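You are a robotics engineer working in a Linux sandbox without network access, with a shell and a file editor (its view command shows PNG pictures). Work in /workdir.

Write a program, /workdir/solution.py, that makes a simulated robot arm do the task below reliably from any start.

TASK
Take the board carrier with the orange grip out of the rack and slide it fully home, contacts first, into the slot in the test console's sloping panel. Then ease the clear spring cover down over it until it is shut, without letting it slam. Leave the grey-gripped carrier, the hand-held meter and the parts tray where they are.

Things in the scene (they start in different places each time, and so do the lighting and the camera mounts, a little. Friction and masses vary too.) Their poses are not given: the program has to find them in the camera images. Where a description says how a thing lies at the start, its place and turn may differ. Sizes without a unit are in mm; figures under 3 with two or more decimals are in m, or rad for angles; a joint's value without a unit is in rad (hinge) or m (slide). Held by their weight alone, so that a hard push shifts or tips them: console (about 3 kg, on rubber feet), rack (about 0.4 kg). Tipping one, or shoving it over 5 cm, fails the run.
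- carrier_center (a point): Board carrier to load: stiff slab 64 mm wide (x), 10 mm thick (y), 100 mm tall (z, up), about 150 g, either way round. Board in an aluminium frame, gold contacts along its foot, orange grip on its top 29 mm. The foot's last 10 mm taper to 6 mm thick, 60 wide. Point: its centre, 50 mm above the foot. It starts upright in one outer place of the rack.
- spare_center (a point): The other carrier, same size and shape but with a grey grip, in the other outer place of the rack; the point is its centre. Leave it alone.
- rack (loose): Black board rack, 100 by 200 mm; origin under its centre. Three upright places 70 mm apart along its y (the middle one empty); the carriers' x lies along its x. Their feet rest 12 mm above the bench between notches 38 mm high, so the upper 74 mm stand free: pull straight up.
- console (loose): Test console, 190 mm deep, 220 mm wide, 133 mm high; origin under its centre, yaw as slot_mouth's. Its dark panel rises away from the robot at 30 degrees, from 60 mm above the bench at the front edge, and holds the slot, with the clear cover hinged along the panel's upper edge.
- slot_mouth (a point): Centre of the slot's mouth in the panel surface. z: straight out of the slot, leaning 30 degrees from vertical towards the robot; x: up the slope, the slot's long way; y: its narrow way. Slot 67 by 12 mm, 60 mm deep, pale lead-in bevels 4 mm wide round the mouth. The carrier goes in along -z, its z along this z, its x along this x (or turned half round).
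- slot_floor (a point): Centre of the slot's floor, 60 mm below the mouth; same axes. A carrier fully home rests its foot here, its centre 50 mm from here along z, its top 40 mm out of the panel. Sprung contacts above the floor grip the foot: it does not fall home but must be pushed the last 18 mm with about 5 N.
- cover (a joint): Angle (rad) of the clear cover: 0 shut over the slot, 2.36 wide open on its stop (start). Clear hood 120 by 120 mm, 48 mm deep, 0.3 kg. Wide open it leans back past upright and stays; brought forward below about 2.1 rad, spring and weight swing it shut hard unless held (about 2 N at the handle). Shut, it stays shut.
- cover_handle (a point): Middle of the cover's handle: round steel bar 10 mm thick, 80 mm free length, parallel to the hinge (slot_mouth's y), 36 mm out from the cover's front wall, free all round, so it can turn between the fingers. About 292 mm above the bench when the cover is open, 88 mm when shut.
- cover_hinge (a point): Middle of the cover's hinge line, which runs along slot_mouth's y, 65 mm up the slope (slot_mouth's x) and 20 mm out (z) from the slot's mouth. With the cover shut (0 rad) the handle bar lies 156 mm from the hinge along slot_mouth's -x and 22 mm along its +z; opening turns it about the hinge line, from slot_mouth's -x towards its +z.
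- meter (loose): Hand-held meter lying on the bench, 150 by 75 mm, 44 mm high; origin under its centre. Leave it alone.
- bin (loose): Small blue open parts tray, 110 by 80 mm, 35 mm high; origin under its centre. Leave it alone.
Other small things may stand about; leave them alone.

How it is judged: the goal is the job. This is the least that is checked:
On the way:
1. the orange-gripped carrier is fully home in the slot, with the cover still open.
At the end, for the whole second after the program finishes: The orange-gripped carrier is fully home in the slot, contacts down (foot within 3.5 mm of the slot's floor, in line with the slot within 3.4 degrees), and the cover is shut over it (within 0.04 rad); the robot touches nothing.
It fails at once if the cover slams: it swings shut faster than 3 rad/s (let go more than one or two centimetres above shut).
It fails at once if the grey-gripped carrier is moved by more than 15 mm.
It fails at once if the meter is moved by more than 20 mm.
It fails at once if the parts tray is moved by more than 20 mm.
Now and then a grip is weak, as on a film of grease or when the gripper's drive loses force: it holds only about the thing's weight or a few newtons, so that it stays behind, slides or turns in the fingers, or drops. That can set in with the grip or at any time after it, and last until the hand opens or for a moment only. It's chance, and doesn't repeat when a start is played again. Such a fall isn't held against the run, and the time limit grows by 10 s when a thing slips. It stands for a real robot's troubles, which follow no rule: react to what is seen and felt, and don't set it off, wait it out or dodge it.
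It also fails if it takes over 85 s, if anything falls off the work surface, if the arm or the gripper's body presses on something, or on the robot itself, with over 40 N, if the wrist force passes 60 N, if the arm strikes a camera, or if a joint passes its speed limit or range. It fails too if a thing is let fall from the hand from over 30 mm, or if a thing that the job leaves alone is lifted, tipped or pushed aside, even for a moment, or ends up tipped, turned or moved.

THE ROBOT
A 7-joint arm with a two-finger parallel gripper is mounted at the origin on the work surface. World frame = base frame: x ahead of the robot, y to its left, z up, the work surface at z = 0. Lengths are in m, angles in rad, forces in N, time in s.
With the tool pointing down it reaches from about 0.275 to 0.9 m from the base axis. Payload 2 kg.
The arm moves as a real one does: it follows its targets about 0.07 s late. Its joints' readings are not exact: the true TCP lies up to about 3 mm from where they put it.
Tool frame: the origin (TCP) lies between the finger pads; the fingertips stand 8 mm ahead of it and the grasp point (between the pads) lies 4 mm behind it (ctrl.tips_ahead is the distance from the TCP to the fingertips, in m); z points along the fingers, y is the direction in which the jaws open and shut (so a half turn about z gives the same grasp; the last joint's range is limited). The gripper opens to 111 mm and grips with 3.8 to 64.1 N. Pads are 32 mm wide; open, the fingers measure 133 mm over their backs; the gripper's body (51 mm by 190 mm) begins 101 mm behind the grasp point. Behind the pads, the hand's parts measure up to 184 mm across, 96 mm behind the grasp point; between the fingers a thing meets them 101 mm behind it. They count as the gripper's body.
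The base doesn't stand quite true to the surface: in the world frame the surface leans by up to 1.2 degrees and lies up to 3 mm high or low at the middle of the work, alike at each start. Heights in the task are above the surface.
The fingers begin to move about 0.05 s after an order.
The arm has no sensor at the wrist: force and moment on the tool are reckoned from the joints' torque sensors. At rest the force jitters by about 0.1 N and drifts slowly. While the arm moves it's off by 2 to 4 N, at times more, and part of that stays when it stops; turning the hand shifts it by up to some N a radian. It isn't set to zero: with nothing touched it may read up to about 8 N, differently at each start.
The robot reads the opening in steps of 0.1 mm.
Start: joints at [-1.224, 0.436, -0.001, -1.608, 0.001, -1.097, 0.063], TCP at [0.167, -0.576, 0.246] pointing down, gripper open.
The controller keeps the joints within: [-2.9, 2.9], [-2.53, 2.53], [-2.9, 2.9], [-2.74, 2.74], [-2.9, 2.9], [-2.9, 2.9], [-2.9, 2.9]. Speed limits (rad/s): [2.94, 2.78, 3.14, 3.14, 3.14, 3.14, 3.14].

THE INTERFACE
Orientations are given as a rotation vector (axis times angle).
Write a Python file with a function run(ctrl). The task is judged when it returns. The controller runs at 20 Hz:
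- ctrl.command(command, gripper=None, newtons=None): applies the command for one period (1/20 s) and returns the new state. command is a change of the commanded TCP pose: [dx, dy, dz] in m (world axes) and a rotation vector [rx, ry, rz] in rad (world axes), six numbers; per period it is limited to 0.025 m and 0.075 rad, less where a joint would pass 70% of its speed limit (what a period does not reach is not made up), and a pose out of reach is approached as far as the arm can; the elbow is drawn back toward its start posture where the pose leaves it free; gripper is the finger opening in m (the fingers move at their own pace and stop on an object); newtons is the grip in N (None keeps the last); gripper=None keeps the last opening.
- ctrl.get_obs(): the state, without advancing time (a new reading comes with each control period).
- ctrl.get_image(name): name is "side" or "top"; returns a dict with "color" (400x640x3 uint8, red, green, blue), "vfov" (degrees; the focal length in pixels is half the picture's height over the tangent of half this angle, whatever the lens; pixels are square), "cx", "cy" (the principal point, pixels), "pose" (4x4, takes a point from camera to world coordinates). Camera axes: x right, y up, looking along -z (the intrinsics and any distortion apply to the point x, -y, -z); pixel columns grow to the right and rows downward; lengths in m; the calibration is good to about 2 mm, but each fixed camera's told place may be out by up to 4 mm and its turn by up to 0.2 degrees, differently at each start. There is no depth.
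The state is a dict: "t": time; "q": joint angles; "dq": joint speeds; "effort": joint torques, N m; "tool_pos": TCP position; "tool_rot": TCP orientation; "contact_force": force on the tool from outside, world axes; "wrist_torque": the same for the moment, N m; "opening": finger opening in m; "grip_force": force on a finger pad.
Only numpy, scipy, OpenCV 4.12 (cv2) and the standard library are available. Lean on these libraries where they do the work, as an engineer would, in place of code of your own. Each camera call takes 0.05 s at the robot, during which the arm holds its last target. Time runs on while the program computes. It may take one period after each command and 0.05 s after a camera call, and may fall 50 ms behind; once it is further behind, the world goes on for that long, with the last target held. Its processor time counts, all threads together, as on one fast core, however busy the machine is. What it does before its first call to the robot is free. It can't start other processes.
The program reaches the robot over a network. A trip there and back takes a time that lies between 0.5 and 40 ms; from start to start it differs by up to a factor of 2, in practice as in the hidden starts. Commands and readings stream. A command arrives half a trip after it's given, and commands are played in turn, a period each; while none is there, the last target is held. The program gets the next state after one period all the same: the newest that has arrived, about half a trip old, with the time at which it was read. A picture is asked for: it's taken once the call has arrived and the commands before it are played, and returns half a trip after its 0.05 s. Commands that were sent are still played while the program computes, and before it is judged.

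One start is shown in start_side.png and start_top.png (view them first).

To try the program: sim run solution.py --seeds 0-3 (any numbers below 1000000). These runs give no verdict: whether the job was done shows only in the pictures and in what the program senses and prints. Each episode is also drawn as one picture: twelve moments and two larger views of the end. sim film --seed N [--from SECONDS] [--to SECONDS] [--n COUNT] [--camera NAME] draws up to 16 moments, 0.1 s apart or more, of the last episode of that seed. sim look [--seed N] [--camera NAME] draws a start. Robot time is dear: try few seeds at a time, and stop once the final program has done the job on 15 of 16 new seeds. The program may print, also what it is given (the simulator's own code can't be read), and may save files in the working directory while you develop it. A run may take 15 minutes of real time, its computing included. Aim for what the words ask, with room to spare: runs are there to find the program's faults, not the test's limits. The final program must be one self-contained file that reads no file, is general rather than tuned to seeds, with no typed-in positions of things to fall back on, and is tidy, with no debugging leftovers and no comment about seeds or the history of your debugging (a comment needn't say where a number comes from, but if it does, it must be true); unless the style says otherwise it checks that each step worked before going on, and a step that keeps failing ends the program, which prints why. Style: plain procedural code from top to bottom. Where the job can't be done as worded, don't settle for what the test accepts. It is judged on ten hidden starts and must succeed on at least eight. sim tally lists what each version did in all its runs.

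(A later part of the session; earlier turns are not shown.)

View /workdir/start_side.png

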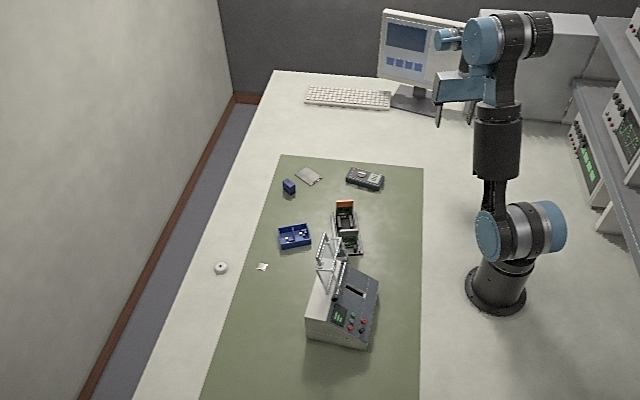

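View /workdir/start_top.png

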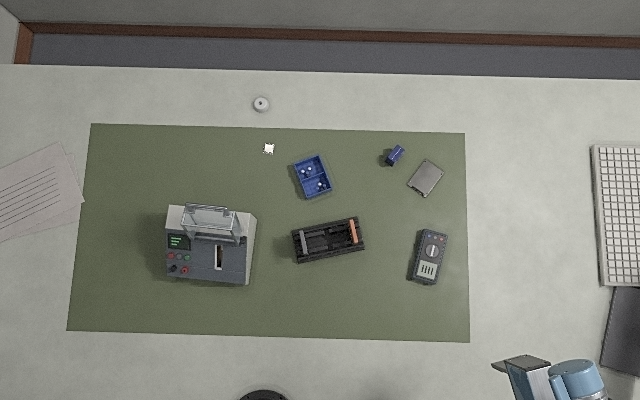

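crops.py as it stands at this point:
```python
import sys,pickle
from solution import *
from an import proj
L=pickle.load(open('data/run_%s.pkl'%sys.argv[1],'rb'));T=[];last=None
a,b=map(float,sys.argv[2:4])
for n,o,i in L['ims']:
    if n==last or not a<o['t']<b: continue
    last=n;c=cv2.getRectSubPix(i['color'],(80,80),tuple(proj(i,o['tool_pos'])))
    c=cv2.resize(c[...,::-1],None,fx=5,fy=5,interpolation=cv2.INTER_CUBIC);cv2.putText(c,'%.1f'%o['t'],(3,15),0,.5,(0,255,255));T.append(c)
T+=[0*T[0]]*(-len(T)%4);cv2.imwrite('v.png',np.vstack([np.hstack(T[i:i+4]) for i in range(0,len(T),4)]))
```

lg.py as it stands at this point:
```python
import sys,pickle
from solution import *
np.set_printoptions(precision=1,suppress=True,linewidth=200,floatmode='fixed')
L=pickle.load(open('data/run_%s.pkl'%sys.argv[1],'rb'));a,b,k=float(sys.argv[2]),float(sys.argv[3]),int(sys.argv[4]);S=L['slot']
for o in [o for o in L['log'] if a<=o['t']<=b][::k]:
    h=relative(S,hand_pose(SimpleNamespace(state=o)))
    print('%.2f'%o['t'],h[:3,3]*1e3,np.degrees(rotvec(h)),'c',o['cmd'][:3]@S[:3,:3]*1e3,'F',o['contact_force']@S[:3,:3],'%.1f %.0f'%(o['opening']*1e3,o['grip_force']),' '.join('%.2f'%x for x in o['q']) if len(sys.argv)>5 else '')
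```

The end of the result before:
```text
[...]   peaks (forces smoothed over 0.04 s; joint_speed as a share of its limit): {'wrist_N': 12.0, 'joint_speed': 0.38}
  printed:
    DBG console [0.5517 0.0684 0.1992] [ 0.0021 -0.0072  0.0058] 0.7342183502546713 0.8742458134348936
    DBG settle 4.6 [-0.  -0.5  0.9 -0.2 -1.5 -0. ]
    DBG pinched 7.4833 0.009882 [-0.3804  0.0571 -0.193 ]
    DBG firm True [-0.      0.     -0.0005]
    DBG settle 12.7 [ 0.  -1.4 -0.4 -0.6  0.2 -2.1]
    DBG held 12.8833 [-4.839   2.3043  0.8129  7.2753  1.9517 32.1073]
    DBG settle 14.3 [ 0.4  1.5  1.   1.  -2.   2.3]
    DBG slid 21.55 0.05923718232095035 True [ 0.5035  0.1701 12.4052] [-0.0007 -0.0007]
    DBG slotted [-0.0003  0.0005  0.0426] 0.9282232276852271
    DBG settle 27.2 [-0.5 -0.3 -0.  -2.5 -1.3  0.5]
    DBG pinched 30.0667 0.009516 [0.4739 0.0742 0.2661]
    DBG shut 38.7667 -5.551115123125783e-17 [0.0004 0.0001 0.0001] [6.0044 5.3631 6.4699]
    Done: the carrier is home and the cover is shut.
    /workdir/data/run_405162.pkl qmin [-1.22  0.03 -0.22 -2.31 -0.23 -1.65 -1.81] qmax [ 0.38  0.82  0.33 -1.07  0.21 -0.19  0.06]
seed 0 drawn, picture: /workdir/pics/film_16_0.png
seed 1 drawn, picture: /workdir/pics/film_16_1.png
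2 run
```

View /workdir/pics/film_16_1.png

```bash
cd /workdir; python3 crops.py 419836 3 99; cp v.png v2.png; python3 crops.py 405162 3 99; python3 -c "
import cv2,numpy as np;cv2.imwrite('v.png',np.vstack([cv2.imread('v2.png'),cv2.imread('v.png')]))"; python3 lg.py 405162 14.5 21.7 5;echo; python3 lg.py 405162 29 40 5;echo; python3 lg.py 419836 29 41 5
```

View /workdir/v.png

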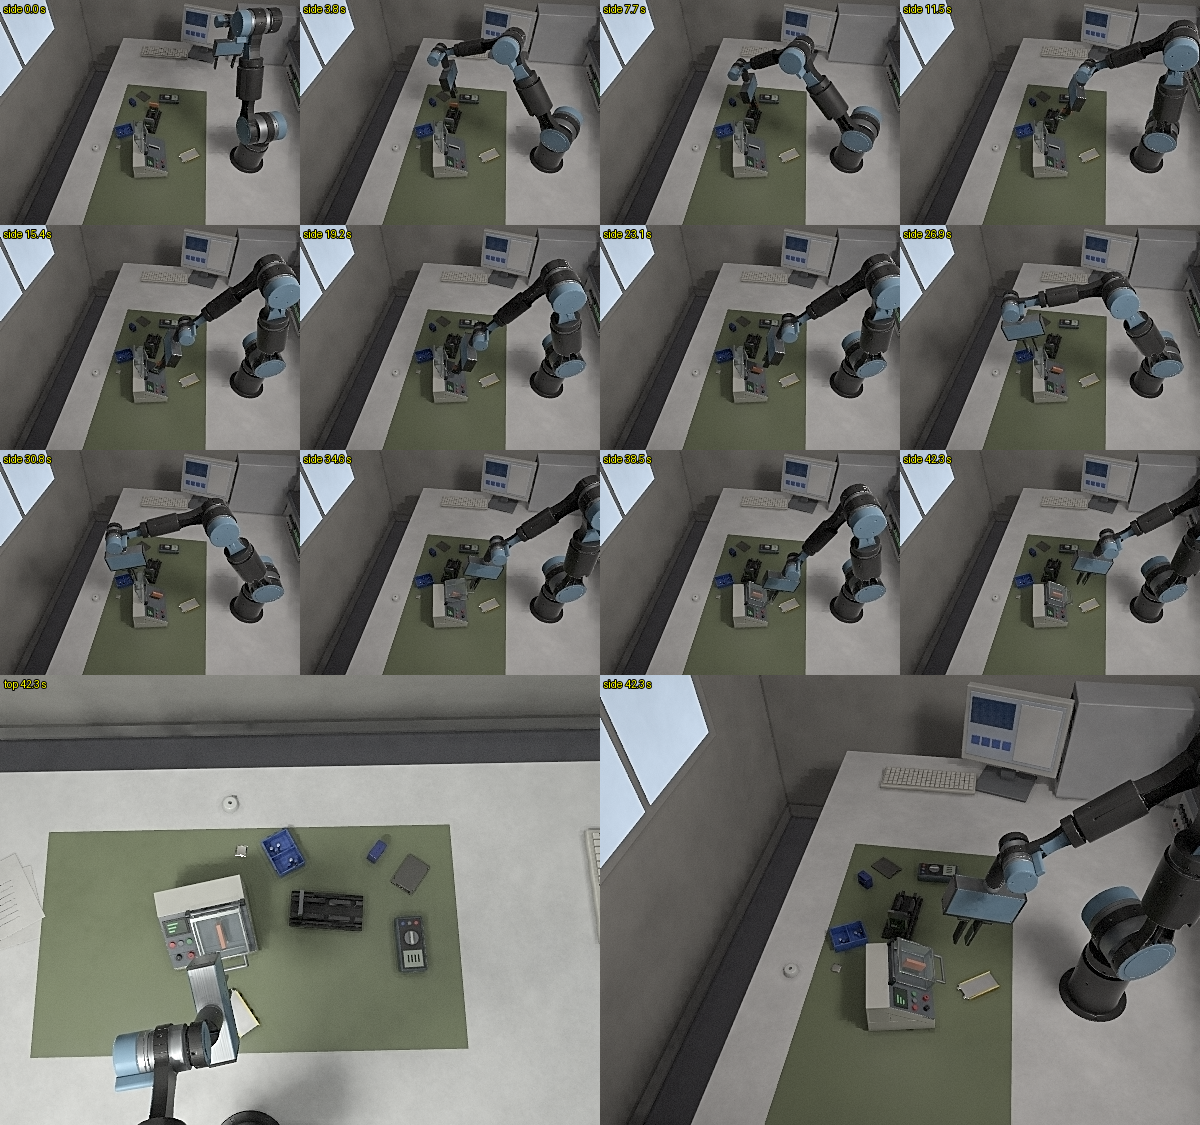

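```text
14.50 [-1.8 -2.1 87.9] [ 0.0 12.5  0.0] c [0.0 0.0 0.0] F [-0.5  4.2 -2.7] 9.9 30 
14.75 [-3.0 -2.3 86.2] [ 0.0 12.7 -0.0] c [-0.0  0.0 -1.0] F [ 0.1  4.1 -2.3] 9.9 30 
15.00 [-3.4 -2.3 80.8] [ 0.0 12.8 -0.0] c [ 0.0 -0.0 -0.4] F [-0.0  3.9 -2.1] 9.9 30 
15.25 [-2.9 -2.4 79.4] [ 0.0 12.7 -0.0] c [-0.0  0.0 -0.4] F [-0.3  3.8 -2.0] 9.9 30 
15.50 [-3.0 -2.4 77.4] [ 0.0 12.7 -0.0] c [ 0.0 -0.0 -0.4] F [-0.1  3.3 -2.0] 9.9 30 
15.75 [-3.0 -2.4 75.5] [ 0.0 12.7 -0.0] c [ 0.0 -0.0 -0.4] F [-0.7  3.6 -1.8] 9.9 30 
16.00 [-3.0 -2.4 73.7] [ 0.0 12.7 -0.0] c [-0.0  0.0 -0.4] F [-1.1  3.4 -1.7] 9.9 30 
16.25 [-3.0 -2.4 71.8] [ 0.0 12.7 -0.0] c [-0.0  0.0 -0.4] F [-1.1  3.3 -1.2] 9.9 30 
16.50 [-3.0 -2.4 70.1] [ 0.0 12.7 -0.0] c [-0.0  0.0 -0.4] F [-1.1  3.3 -1.2] 9.9 30 
16.75 [-3.0 -2.4 68.3] [ 0.0 12.7 -0.0] c [ 0.0 -0.0 -0.3] F [-1.1  3.5 -0.6] 9.9 30 
17.00 [-3.0 -2.4 66.6] [ 0.0 12.7 -0.0] c [-0.0  0.0 -0.3] F [-1.1  3.4 -0.7] 9.9 30 
17.25 [-3.0 -2.4 64.9] [ 0.0 12.7 -0.0] c [-0.0  0.0 -0.3] F [-0.9  3.7 -0.7] 9.9 30 
17.50 [-3.0 -2.4 63.2] [ 0.0 12.7 -0.0] c [-0.0  0.0 -0.3] F [-0.7  3.5 -1.0] 9.9 30 
17.75 [-2.9 -2.4 61.5] [-0.0 12.7 -0.0] c [-0.0  0.0 -0.4] F [-0.5  3.8 -1.1] 9.9 30 
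18.00 [-2.9 -2.3 58.0] [ 0.0 12.7 -0.0] c [-0.0  0.0 -0.9] F [-0.6  4.1 -0.7] 9.9 30 
18.25 [-3.0 -2.3 53.6] [-0.0 12.7  0.0] c [-0.0  0.0 -0.8] F [ 0.2  3.1 -0.7] 9.9 30 
18.50 [-3.0 -2.3 49.4] [-0.0 12.7  0.0] c [ 0.0 -0.0 -0.8] F [-0.3  3.2 -0.4] 9.9 30 
18.75 [-3.0 -2.7 45.3] [-0.0 12.7 -0.0] c [ 0.0 -0.0 -0.9] F [ 0.2  2.6 -1.1] 9.9 30 
19.00 [-3.0 -2.5 40.9] [-0.0 12.7 -0.0] c [-0.0 -0.0 -0.9] F [ 0.4  2.1 -1.0] 9.9 30 
19.25 [-3.0 -2.4 36.5] [ 0.0 12.7  0.0] c [ 0.0 -0.0 -0.8] F [0.6 2.1 1.1] 9.9 30 
19.50 [-3.0 -2.5 32.8] [ 0.0 12.7  0.0] c [-0.0 -0.0 -0.7] F [0.6 2.2 0.7] 9.9 30 
19.75 [-3.0 -2.6 28.9] [ 0.0 12.7 -0.0] c [-0.0 -0.0 -0.8] F [-0.2  2.3 -0.4] 9.9 30 
20.00 [-3.0 -2.6 24.7] [ 0.0 12.7 -0.0] c [ 0.0 -0.0 -0.8] F [-0.1  2.5 -0.7] 9.9 30 
20.25 [-3.0 -2.6 22.8] [ 0.0 12.7 -0.0] c [-0.0 -0.0 -0.2] F [-0.3  2.4 -0.7] 9.9 30 
20.50 [-3.0 -2.6 21.8] [ 0.0 12.7 -0.0] c [ 0.0 -0.0 -0.2] F [-0.5  2.3 -0.9] 9.9 30 
20.75 [-3.0 -2.5 20.6] [ 0.0 12.7  0.0] c [ 0.0 -0.0 -0.2] F [-0.4  1.7 -0.3] 9.9 30 
21.00 [-3.0 -2.8 19.7] [ 0.0 12.7  0.0] c [ 0.0 -0.0 -0.2] F [-0.3  2.2 -0.5] 9.9 30 
21.25 [-3.0 -2.9 18.7] [ 0.0 12.7  0.0] c [ 0.0 -0.0 -0.2] F [0.1 2.3 3.3] 9.9 30 
21.50 [-3.0 -3.0 18.6] [ 0.0 12.7 -0.0] c [ 0.0 -0.0  0.0] F [ 0.1  4.1 10.2] 9.9 30 

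29.02 [185.6   0.1 107.5] [32.5 32.4 85.7] c [0.0 0.0 0.0] F [-2.4  5.7 -0.2] 30.0 0 
29.27 [185.7   0.1 107.5] [32.5 32.4 85.7] c [0.0 0.0 0.0] F [-2.4  5.8 -0.2] 24.0 0 
29.52 [185.7   0.1 107.5] [32.5 32.4 85.7] c [0.0 0.0 0.0] F [-2.4  5.9 -0.1] 18.1 0 
29.77 [185.9   0.1 107.4] [32.5 32.4 85.7] c [0.0 0.0 0.0] F [-2.1  5.8 -0.2] 12.0 0 
30.02 [185.9   0.1 107.4] [32.5 32.4 85.7] c [0.0 0.0 0.0] F [-2.0  5.5 -0.1] 9.5 20 
30.27 [185.9   0.1 107.4] [32.5 32.4 85.7] c [-0.0  0.0  0.0] F [-1.5  5.6  0.3] 9.5 20 
30.52 [185.9   0.1 107.5] [32.5 32.4 85.7] c [-0.1  0.0  0.1] F [-0.7  5.8  0.6] 9.5 20 
30.77 [185.9   0.1 107.4] [32.4 32.3 85.7] c [-0.2  0.0  0.3] F [2.2 6.5 2.9] 9.5 20 
31.02 [184.1   0.1 109.8] [32.2 32.1 85.7] c [-0.4  0.0  0.6] F [1.8 5.8 1.9] 9.5 20 
31.27 [181.2   0.1 113.4] [31.8 31.7 85.9] c [-0.8  0.0  0.9] F [1.4 6.0 1.7] 9.5 20 
31.52 [176.5   0.1 118.5] [31.3 31.2 86.0] c [-1.1 -0.0  1.2] F [-0.0  5.7  1.7] 9.5 20 
31.77 [169.9   0.2 125.1] [30.5 30.4 86.2] c [-1.6 -0.0  1.5] F [-2.0  6.6  0.2] 9.5 20 
32.02 [161.4   0.2 133.1] [29.4 29.3 86.5] c [-2.1 -0.0  1.7] F [-2.0  7.5 -0.5] 9.5 20 
32.27 [150.2   0.3 141.9] [28.2 28.0 86.8] c [-2.6 -0.0  1.8] F [-2.9  6.7  1.0] 9.5 20 
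32.52 [136.1   0.3 150.8] [26.7 26.6 87.1] c [-3.2 -0.0  1.7] F [-3.3  8.2  1.6] 9.5 20 
32.77 [119.2   0.4 158.9] [25.0 24.9 87.4] c [-3.8 -0.0  1.4] F [-3.1  8.0  1.5] 9.5 20 
33.02 [ 99.5   0.4 165.3] [23.2 23.1 87.8] c [-4.2  0.0  0.9] F [-3.4  7.7  1.1] 9.5 20 
33.27 [ 77.8   0.5 169.1] [21.2 21.1 88.1] c [-4.5 -0.0  0.3] F [-3.6  8.0 -0.6] 9.5 20 
33.52 [ 54.8   0.5 169.7] [19.2 19.0 88.5] c [-4.7  0.0 -0.4] F [-4.9  8.4 -1.8] 9.5 20 
33.77 [ 31.8   0.5 166.6] [17.0 16.9 88.8] c [-4.6 -0.0 -1.1] F [-2.8  7.7 -4.3] 9.5 20 
34.02 [  9.5   0.4 160.1] [14.9 14.7 89.1] c [-4.4  0.0 -1.8] F [-2.7  7.1 -5.1] 9.5 20 
34.27 [-11.2   0.4 150.4] [12.7 12.6 89.3] c [-3.9 -0.0 -2.3] F [-2.6  7.6 -4.0] 9.5 20 
34.52 [-29.2   0.3 138.6] [10.8 10.7 89.5] c [-3.5 -0.0 -2.7] F [-0.9  6.9 -5.8] 9.5 20 
34.77 [-45.0   0.3 124.9] [10.7 10.6 89.6] c [-2.8  0.0 -2.9] F [-2.4  7.3 -3.2] 9.5 20 
35.02 [-58.5   0.3 109.7] [10.8 10.7 89.6] c [-2.2 -0.0 -2.9] F [-1.3  4.8 -2.0] 9.5 20 
35.27 [-68.5   0.2  95.0] [10.8 10.7 89.6] c [-1.7 -0.0 -2.8] F [-0.5  9.5 -2.2] 9.5 20 
35.52 [-75.6   0.2  81.5] [10.7 10.7 89.6] c [-1.2  0.0 -2.5] F [-0.5  9.4 -1.7] 9.5 20 
35.77 [-80.6   0.2  69.6] [10.7 10.7 89.6] c [-0.8 -0.0 -2.1] F [-0.0 10.2 -0.7] 9.5 20 
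36.02 [-83.8   0.1  59.9] [10.7 10.7 89.6] c [-0.5 -0.0 -1.6] F [ 0.6 10.2 -0.2] 9.5 20 
36.27 [-85.7   0.1  52.6] [10.7 10.7 89.6] c [-0.3 -0.0 -1.2] F [ 0.4 10.7  0.0] 9.5 20 
36.52 [-86.8   0.1  47.5] [10.7 10.6 89.6] c [-0.2 -0.0 -0.7] F [ 0.4 10.1 -0.9] 9.5 20 
36.77 [-87.4   0.1  44.5] [10.6 10.6 89.6] c [-0.1  0.0 -0.4] F [ 1.9 10.1 -0.9] 9.5 20 
37.02 [-87.7   0.2  43.1] [10.6 10.6 89.6] c [-0.0 -0.0 -0.1] F [ 2.3  7.9 -0.4] 9.5 20 
37.27 [-87.7   0.2  42.7] [10.6 10.6 89.6] c [-0.0  0.0 -0.0] F [ 1.8  8.9 -0.3] 9.5 20 
37.52 [-87.8   0.2  42.0] [10.6 10.6 89.6] c [-0.1 -0.0 -0.3] F [ 2.3  8.5 -0.4] 9.5 20 
37.77 [-88.1   0.2  40.4] [10.6 10.6 89.6] c [-0.1  0.0 -0.3] F [ 2.3  8.3 -0.5] 9.5 20 
38.02 [-88.3   0.2  38.9] [10.6 10.6 89.6] c [-0.1 -0.0 -0.3] F [ 2.6  9.0 -0.7] 9.5 20 
38.27 [-88.5   0.2  37.4] [10.6 10.6 89.6] c [-0.0 -0.0 -0.3] F [3.3 9.4 1.2] 9.5 20 
38.52 [-88.7   0.1  36.0] [10.6 10.6 89.6] c [-0.0  0.0 -0.3] F [ 3.9 10.6  3.9] 9.5 20 
38.77 [-88.9   0.1  34.5] [10.6 10.6 89.6] c [-0.0  0.0 -0.3] F [ 4.4 10.9  6.7] 9.5 20 
39.02 [-93.7   0.6  34.9] [11.1 11.0 89.5] c [0.0 0.0 0.0] F [-4.3  5.6  0.9] 22.8 0 
39.27 [-94.1   0.2  34.6] [11.1 11.0 89.5] c [ 0.3 -0.0  1.2] F [-4.3  6.2  1.0] 24.0 0 
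39.52 [-90.9  -1.0  50.1] [11.2 11.2 89.3] c [1.5 0.0 6.0] F [-5.2  6.2  0.6] 24.0 0 
39.77 [-80.8   0.5  74.2] [10.8 10.6 89.6] c [ 0.0 -0.0  0.2] F [-5.3  6.6  1.0] 24.0 0 

29.02 [185.2  -0.6 106.9] [32.5 32.6 85.6] c [0.0 0.0 0.0] F [ -3.6 -10.3  -2.4] 31.1 0 
29.27 [185.5  -0.6 107.3] [32.5 32.5 85.6] c [0.0 0.0 0.0] F [ -3.7 -10.6  -2.6] 25.3 0 
29.52 [185.5  -0.6 107.4] [32.4 32.5 85.6] c [0.0 0.0 0.0] F [ -3.9 -10.5  -2.6] 19.2 0 
29.77 [185.5  -0.7 107.4] [32.4 32.5 85.6] c [0.0 0.0 0.0] F [ -3.8 -10.5  -2.8] 13.2 0 
30.02 [185.3  -0.6 107.4] [32.5 32.5 85.7] c [0.0 0.0 0.0] F [ -5.2 -10.9  -2.0] 9.5 20 
30.27 [185.3  -0.6 107.4] [32.5 32.6 85.6] c [0.0 0.0 0.0] F [ -5.4 -10.7  -2.2] 9.5 20 
30.52 [185.3  -0.6 107.5] [32.5 32.6 85.6] c [-0.0  0.0  0.1] F [ -5.6 -10.5  -2.7] 9.5 20 
30.77 [185.1  -0.7 107.8] [32.4 32.5 85.6] c [-0.2  0.0  0.2] F [-6.1 -9.8 -3.7] 9.5 20 
31.02 [184.0  -0.7 109.2] [32.2 32.2 85.6] c [-0.4 -0.0  0.5] F [-5.8 -9.6 -5.3] 9.5 20 
31.27 [181.5  -0.6 112.5] [31.9 31.9 85.8] c [-0.7  0.0  0.8] F [ -5.4 -10.6  -6.9] 9.5 20 
31.52 [177.6  -0.6 117.3] [31.3 31.4 85.9] c [-1.0  0.0  1.2] F [ -5.2 -10.3  -6.3] 9.5 20 
31.77 [171.9  -0.6 123.7] [30.5 30.6 86.1] c [-1.5  0.0  1.5] F [ -4.7 -10.1  -6.0] 9.5 20 
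32.02 [164.0  -0.6 131.6] [29.5 29.6 86.4] c [-2.0  0.0  1.7] F [-1.8 -9.9 -3.5] 9.5 20 
32.27 [153.1  -0.6 140.3] [28.3 28.4 86.6] c [-2.5 -0.0  1.8] F [ -1.1 -10.4  -1.0] 9.5 20 
32.52 [139.2  -0.6 149.0] [26.9 27.0 87.0] c [-3.1 -0.0  1.7] F [ -2.2 -10.1  -2.2] 9.5 20 
32.77 [122.4  -0.6 157.1] [25.3 25.4 87.3] c [-3.7 -0.0  1.5] F [ -2.3 -10.3  -1.6] 9.5 20 
33.02 [103.2  -0.6 163.8] [23.5 23.6 87.7] c [-4.1 -0.0  1.0] F [-3.8 -9.6 -2.7] 9.5 20 
33.27 [ 81.8  -0.6 168.2] [21.6 21.6 88.0] c [-4.5 -0.0  0.5] F [-3.3 -9.2 -3.6] 9.5 20 
33.52 [ 59.0  -0.6 169.6] [19.6 19.6 88.4] c [-4.7 -0.0 -0.2] F [-4.4 -8.9 -3.6] 9.5 20 
33.77 [ 35.6  -0.7 167.5] [17.5 17.5 88.7] c [-4.7 -0.0 -0.9] F [-4.0 -8.9 -3.5] 9.5 20 
34.02 [ 12.5  -0.8 161.7] [15.4 15.4 89.0] c [-4.4  0.0 -1.6] F [-4.3 -9.8 -3.9] 9.5 20 
34.27 [ -9.1  -0.8 152.6] [13.3 13.3 89.2] c [-4.0  0.0 -2.2] F [-4.2 -9.4 -4.2] 9.5 20 
34.52 [-27.6  -0.9 141.4] [11.3 11.1 89.4] c [-3.6 -0.0 -2.7] F [ -2.1 -10.3  -5.9] 9.5 20 
34.77 [-44.9  -0.9 127.3] [11.0 11.0 89.4] c [-3.0 -0.0 -2.9] F [ -5.7 -10.1  -2.5] 9.5 20 
35.02 [-58.9  -0.9 111.6] [11.0 11.1 89.4] c [-2.3  0.0 -2.9] F [-8.4 -9.3 -2.6] 9.5 20 
35.27 [-69.3  -0.9  96.9] [11.0 11.1 89.4] c [-1.8  0.0 -2.8] F [ -8.4 -10.6  -2.6] 9.5 20 
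35.52 [-77.1  -0.9  83.1] [11.0 11.1 89.4] c [-1.3 -0.0 -2.5] F [ -7.5 -11.7  -3.9] 9.5 20 
35.77 [-82.6  -0.9  71.0] [11.0 11.1 89.4] c [-0.9  0.0 -2.2] F [ -7.1 -12.2  -3.7] 9.5 20 
36.02 [-86.3  -0.9  61.0] [11.0 11.1 89.5] c [-0.6  0.0 -1.7] F [ -6.6 -12.3  -2.3] 9.5 20 
36.27 [-88.8  -0.8  53.2] [11.0 11.0 89.4] c [-0.3 -0.0 -1.2] F [ -4.3 -11.0  -4.2] 9.5 20 
36.52 [-90.3  -0.8  47.8] [11.0 11.1 89.4] c [-0.2  0.0 -0.8] F [ -5.2 -11.0  -4.3] 9.5 20 
36.77 [-91.1  -0.8  44.4] [11.0 11.1 89.4] c [-0.1  0.0 -0.4] F [ -5.9 -11.4  -3.8] 9.5 20 
37.02 [-91.5  -0.8  42.8] [11.0 11.1 89.4] c [-0.0 -0.0 -0.1] F [ -6.0 -11.0  -3.8] 9.5 20 
37.27 [-91.6  -0.8  42.4] [11.0 11.1 89.4] c [-0.0  0.0 -0.0] F [ -6.3 -11.4  -3.8] 9.5 20 
37.52 [-91.7  -0.7  42.0] [11.0 11.1 89.4] c [-0.1  0.0 -0.3] F [ -7.0 -11.6  -3.5] 9.5 20 
37.77 [-92.0  -0.7  40.2] [11.0 11.1 89.4] c [-0.1  0.0 -0.3] F [ -7.7 -11.9  -3.2] 9.5 20 
38.02 [-92.3  -0.7  38.8] [11.0 11.1 89.4] c [-0.1  0.0 -0.3] F [ -8.6 -11.3  -3.2] 9.5 20 
38.27 [-92.6  -0.7  37.2] [11.0 11.1 89.4] c [-0.1  0.0 -0.3] F [ -8.9 -11.5  -3.6] 9.5 20 
38.52 [-92.9  -0.7  35.7] [11.0 11.1 89.4] c [-0.0  0.0 -0.3] F [ -9.8 -11.0  -3.5] 9.5 20 
38.77 [-93.2  -0.7  34.1] [11.0 11.1 89.4] c [-0.1 -0.0 -0.3] F [ -9.8 -10.8  -3.9] 9.5 20 
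39.02 [-93.4  -0.7  32.5] [11.0 11.1 89.4] c [-0.0  0.0 -0.3] F [ -9.8 -10.4  -3.9] 9.5 20 
39.27 [-93.7  -0.7  31.0] [11.0 11.1 89.4] c [-0.1 -0.0 -0.3] F [-10.1 -10.1  -3.0] 9.5 20 
39.52 [-93.9  -0.7  29.5] [11.0 11.1 89.4] c [-0.0  0.0 -0.3] F [-9.8 -9.9 -0.6] 9.5 20 
39.77 [-94.1  -0.7  28.0] [11.0 11.1 89.4] c [-0.0  0.0 -0.3] F [-9.2 -9.9  1.8] 9.5 20 
40.02 [-94.4  -0.7  26.5] [11.0 11.1 89.4] c [-0.0 -0.0 -0.3] F [-9.0 -9.6  4.0] 9.5 20 
40.27 [-92.6   0.5  26.3] [11.0 10.8 89.3] c [0.0 0.0 0.0] F [ -4.3 -10.4  -4.2] 22.8 0 
40.52 [-93.7  -0.3  26.4] [11.0 11.0 89.4] c [ 0.3 -0.0  1.2] F [-4.4 -9.9 -4.1] 24.0 0 
40.77 [-90.8  -2.4  41.9] [10.8 11.4 89.4] c [1.5 0.0 6.0] F [ -5.4 -10.1  -4.9] 24.0 0
```

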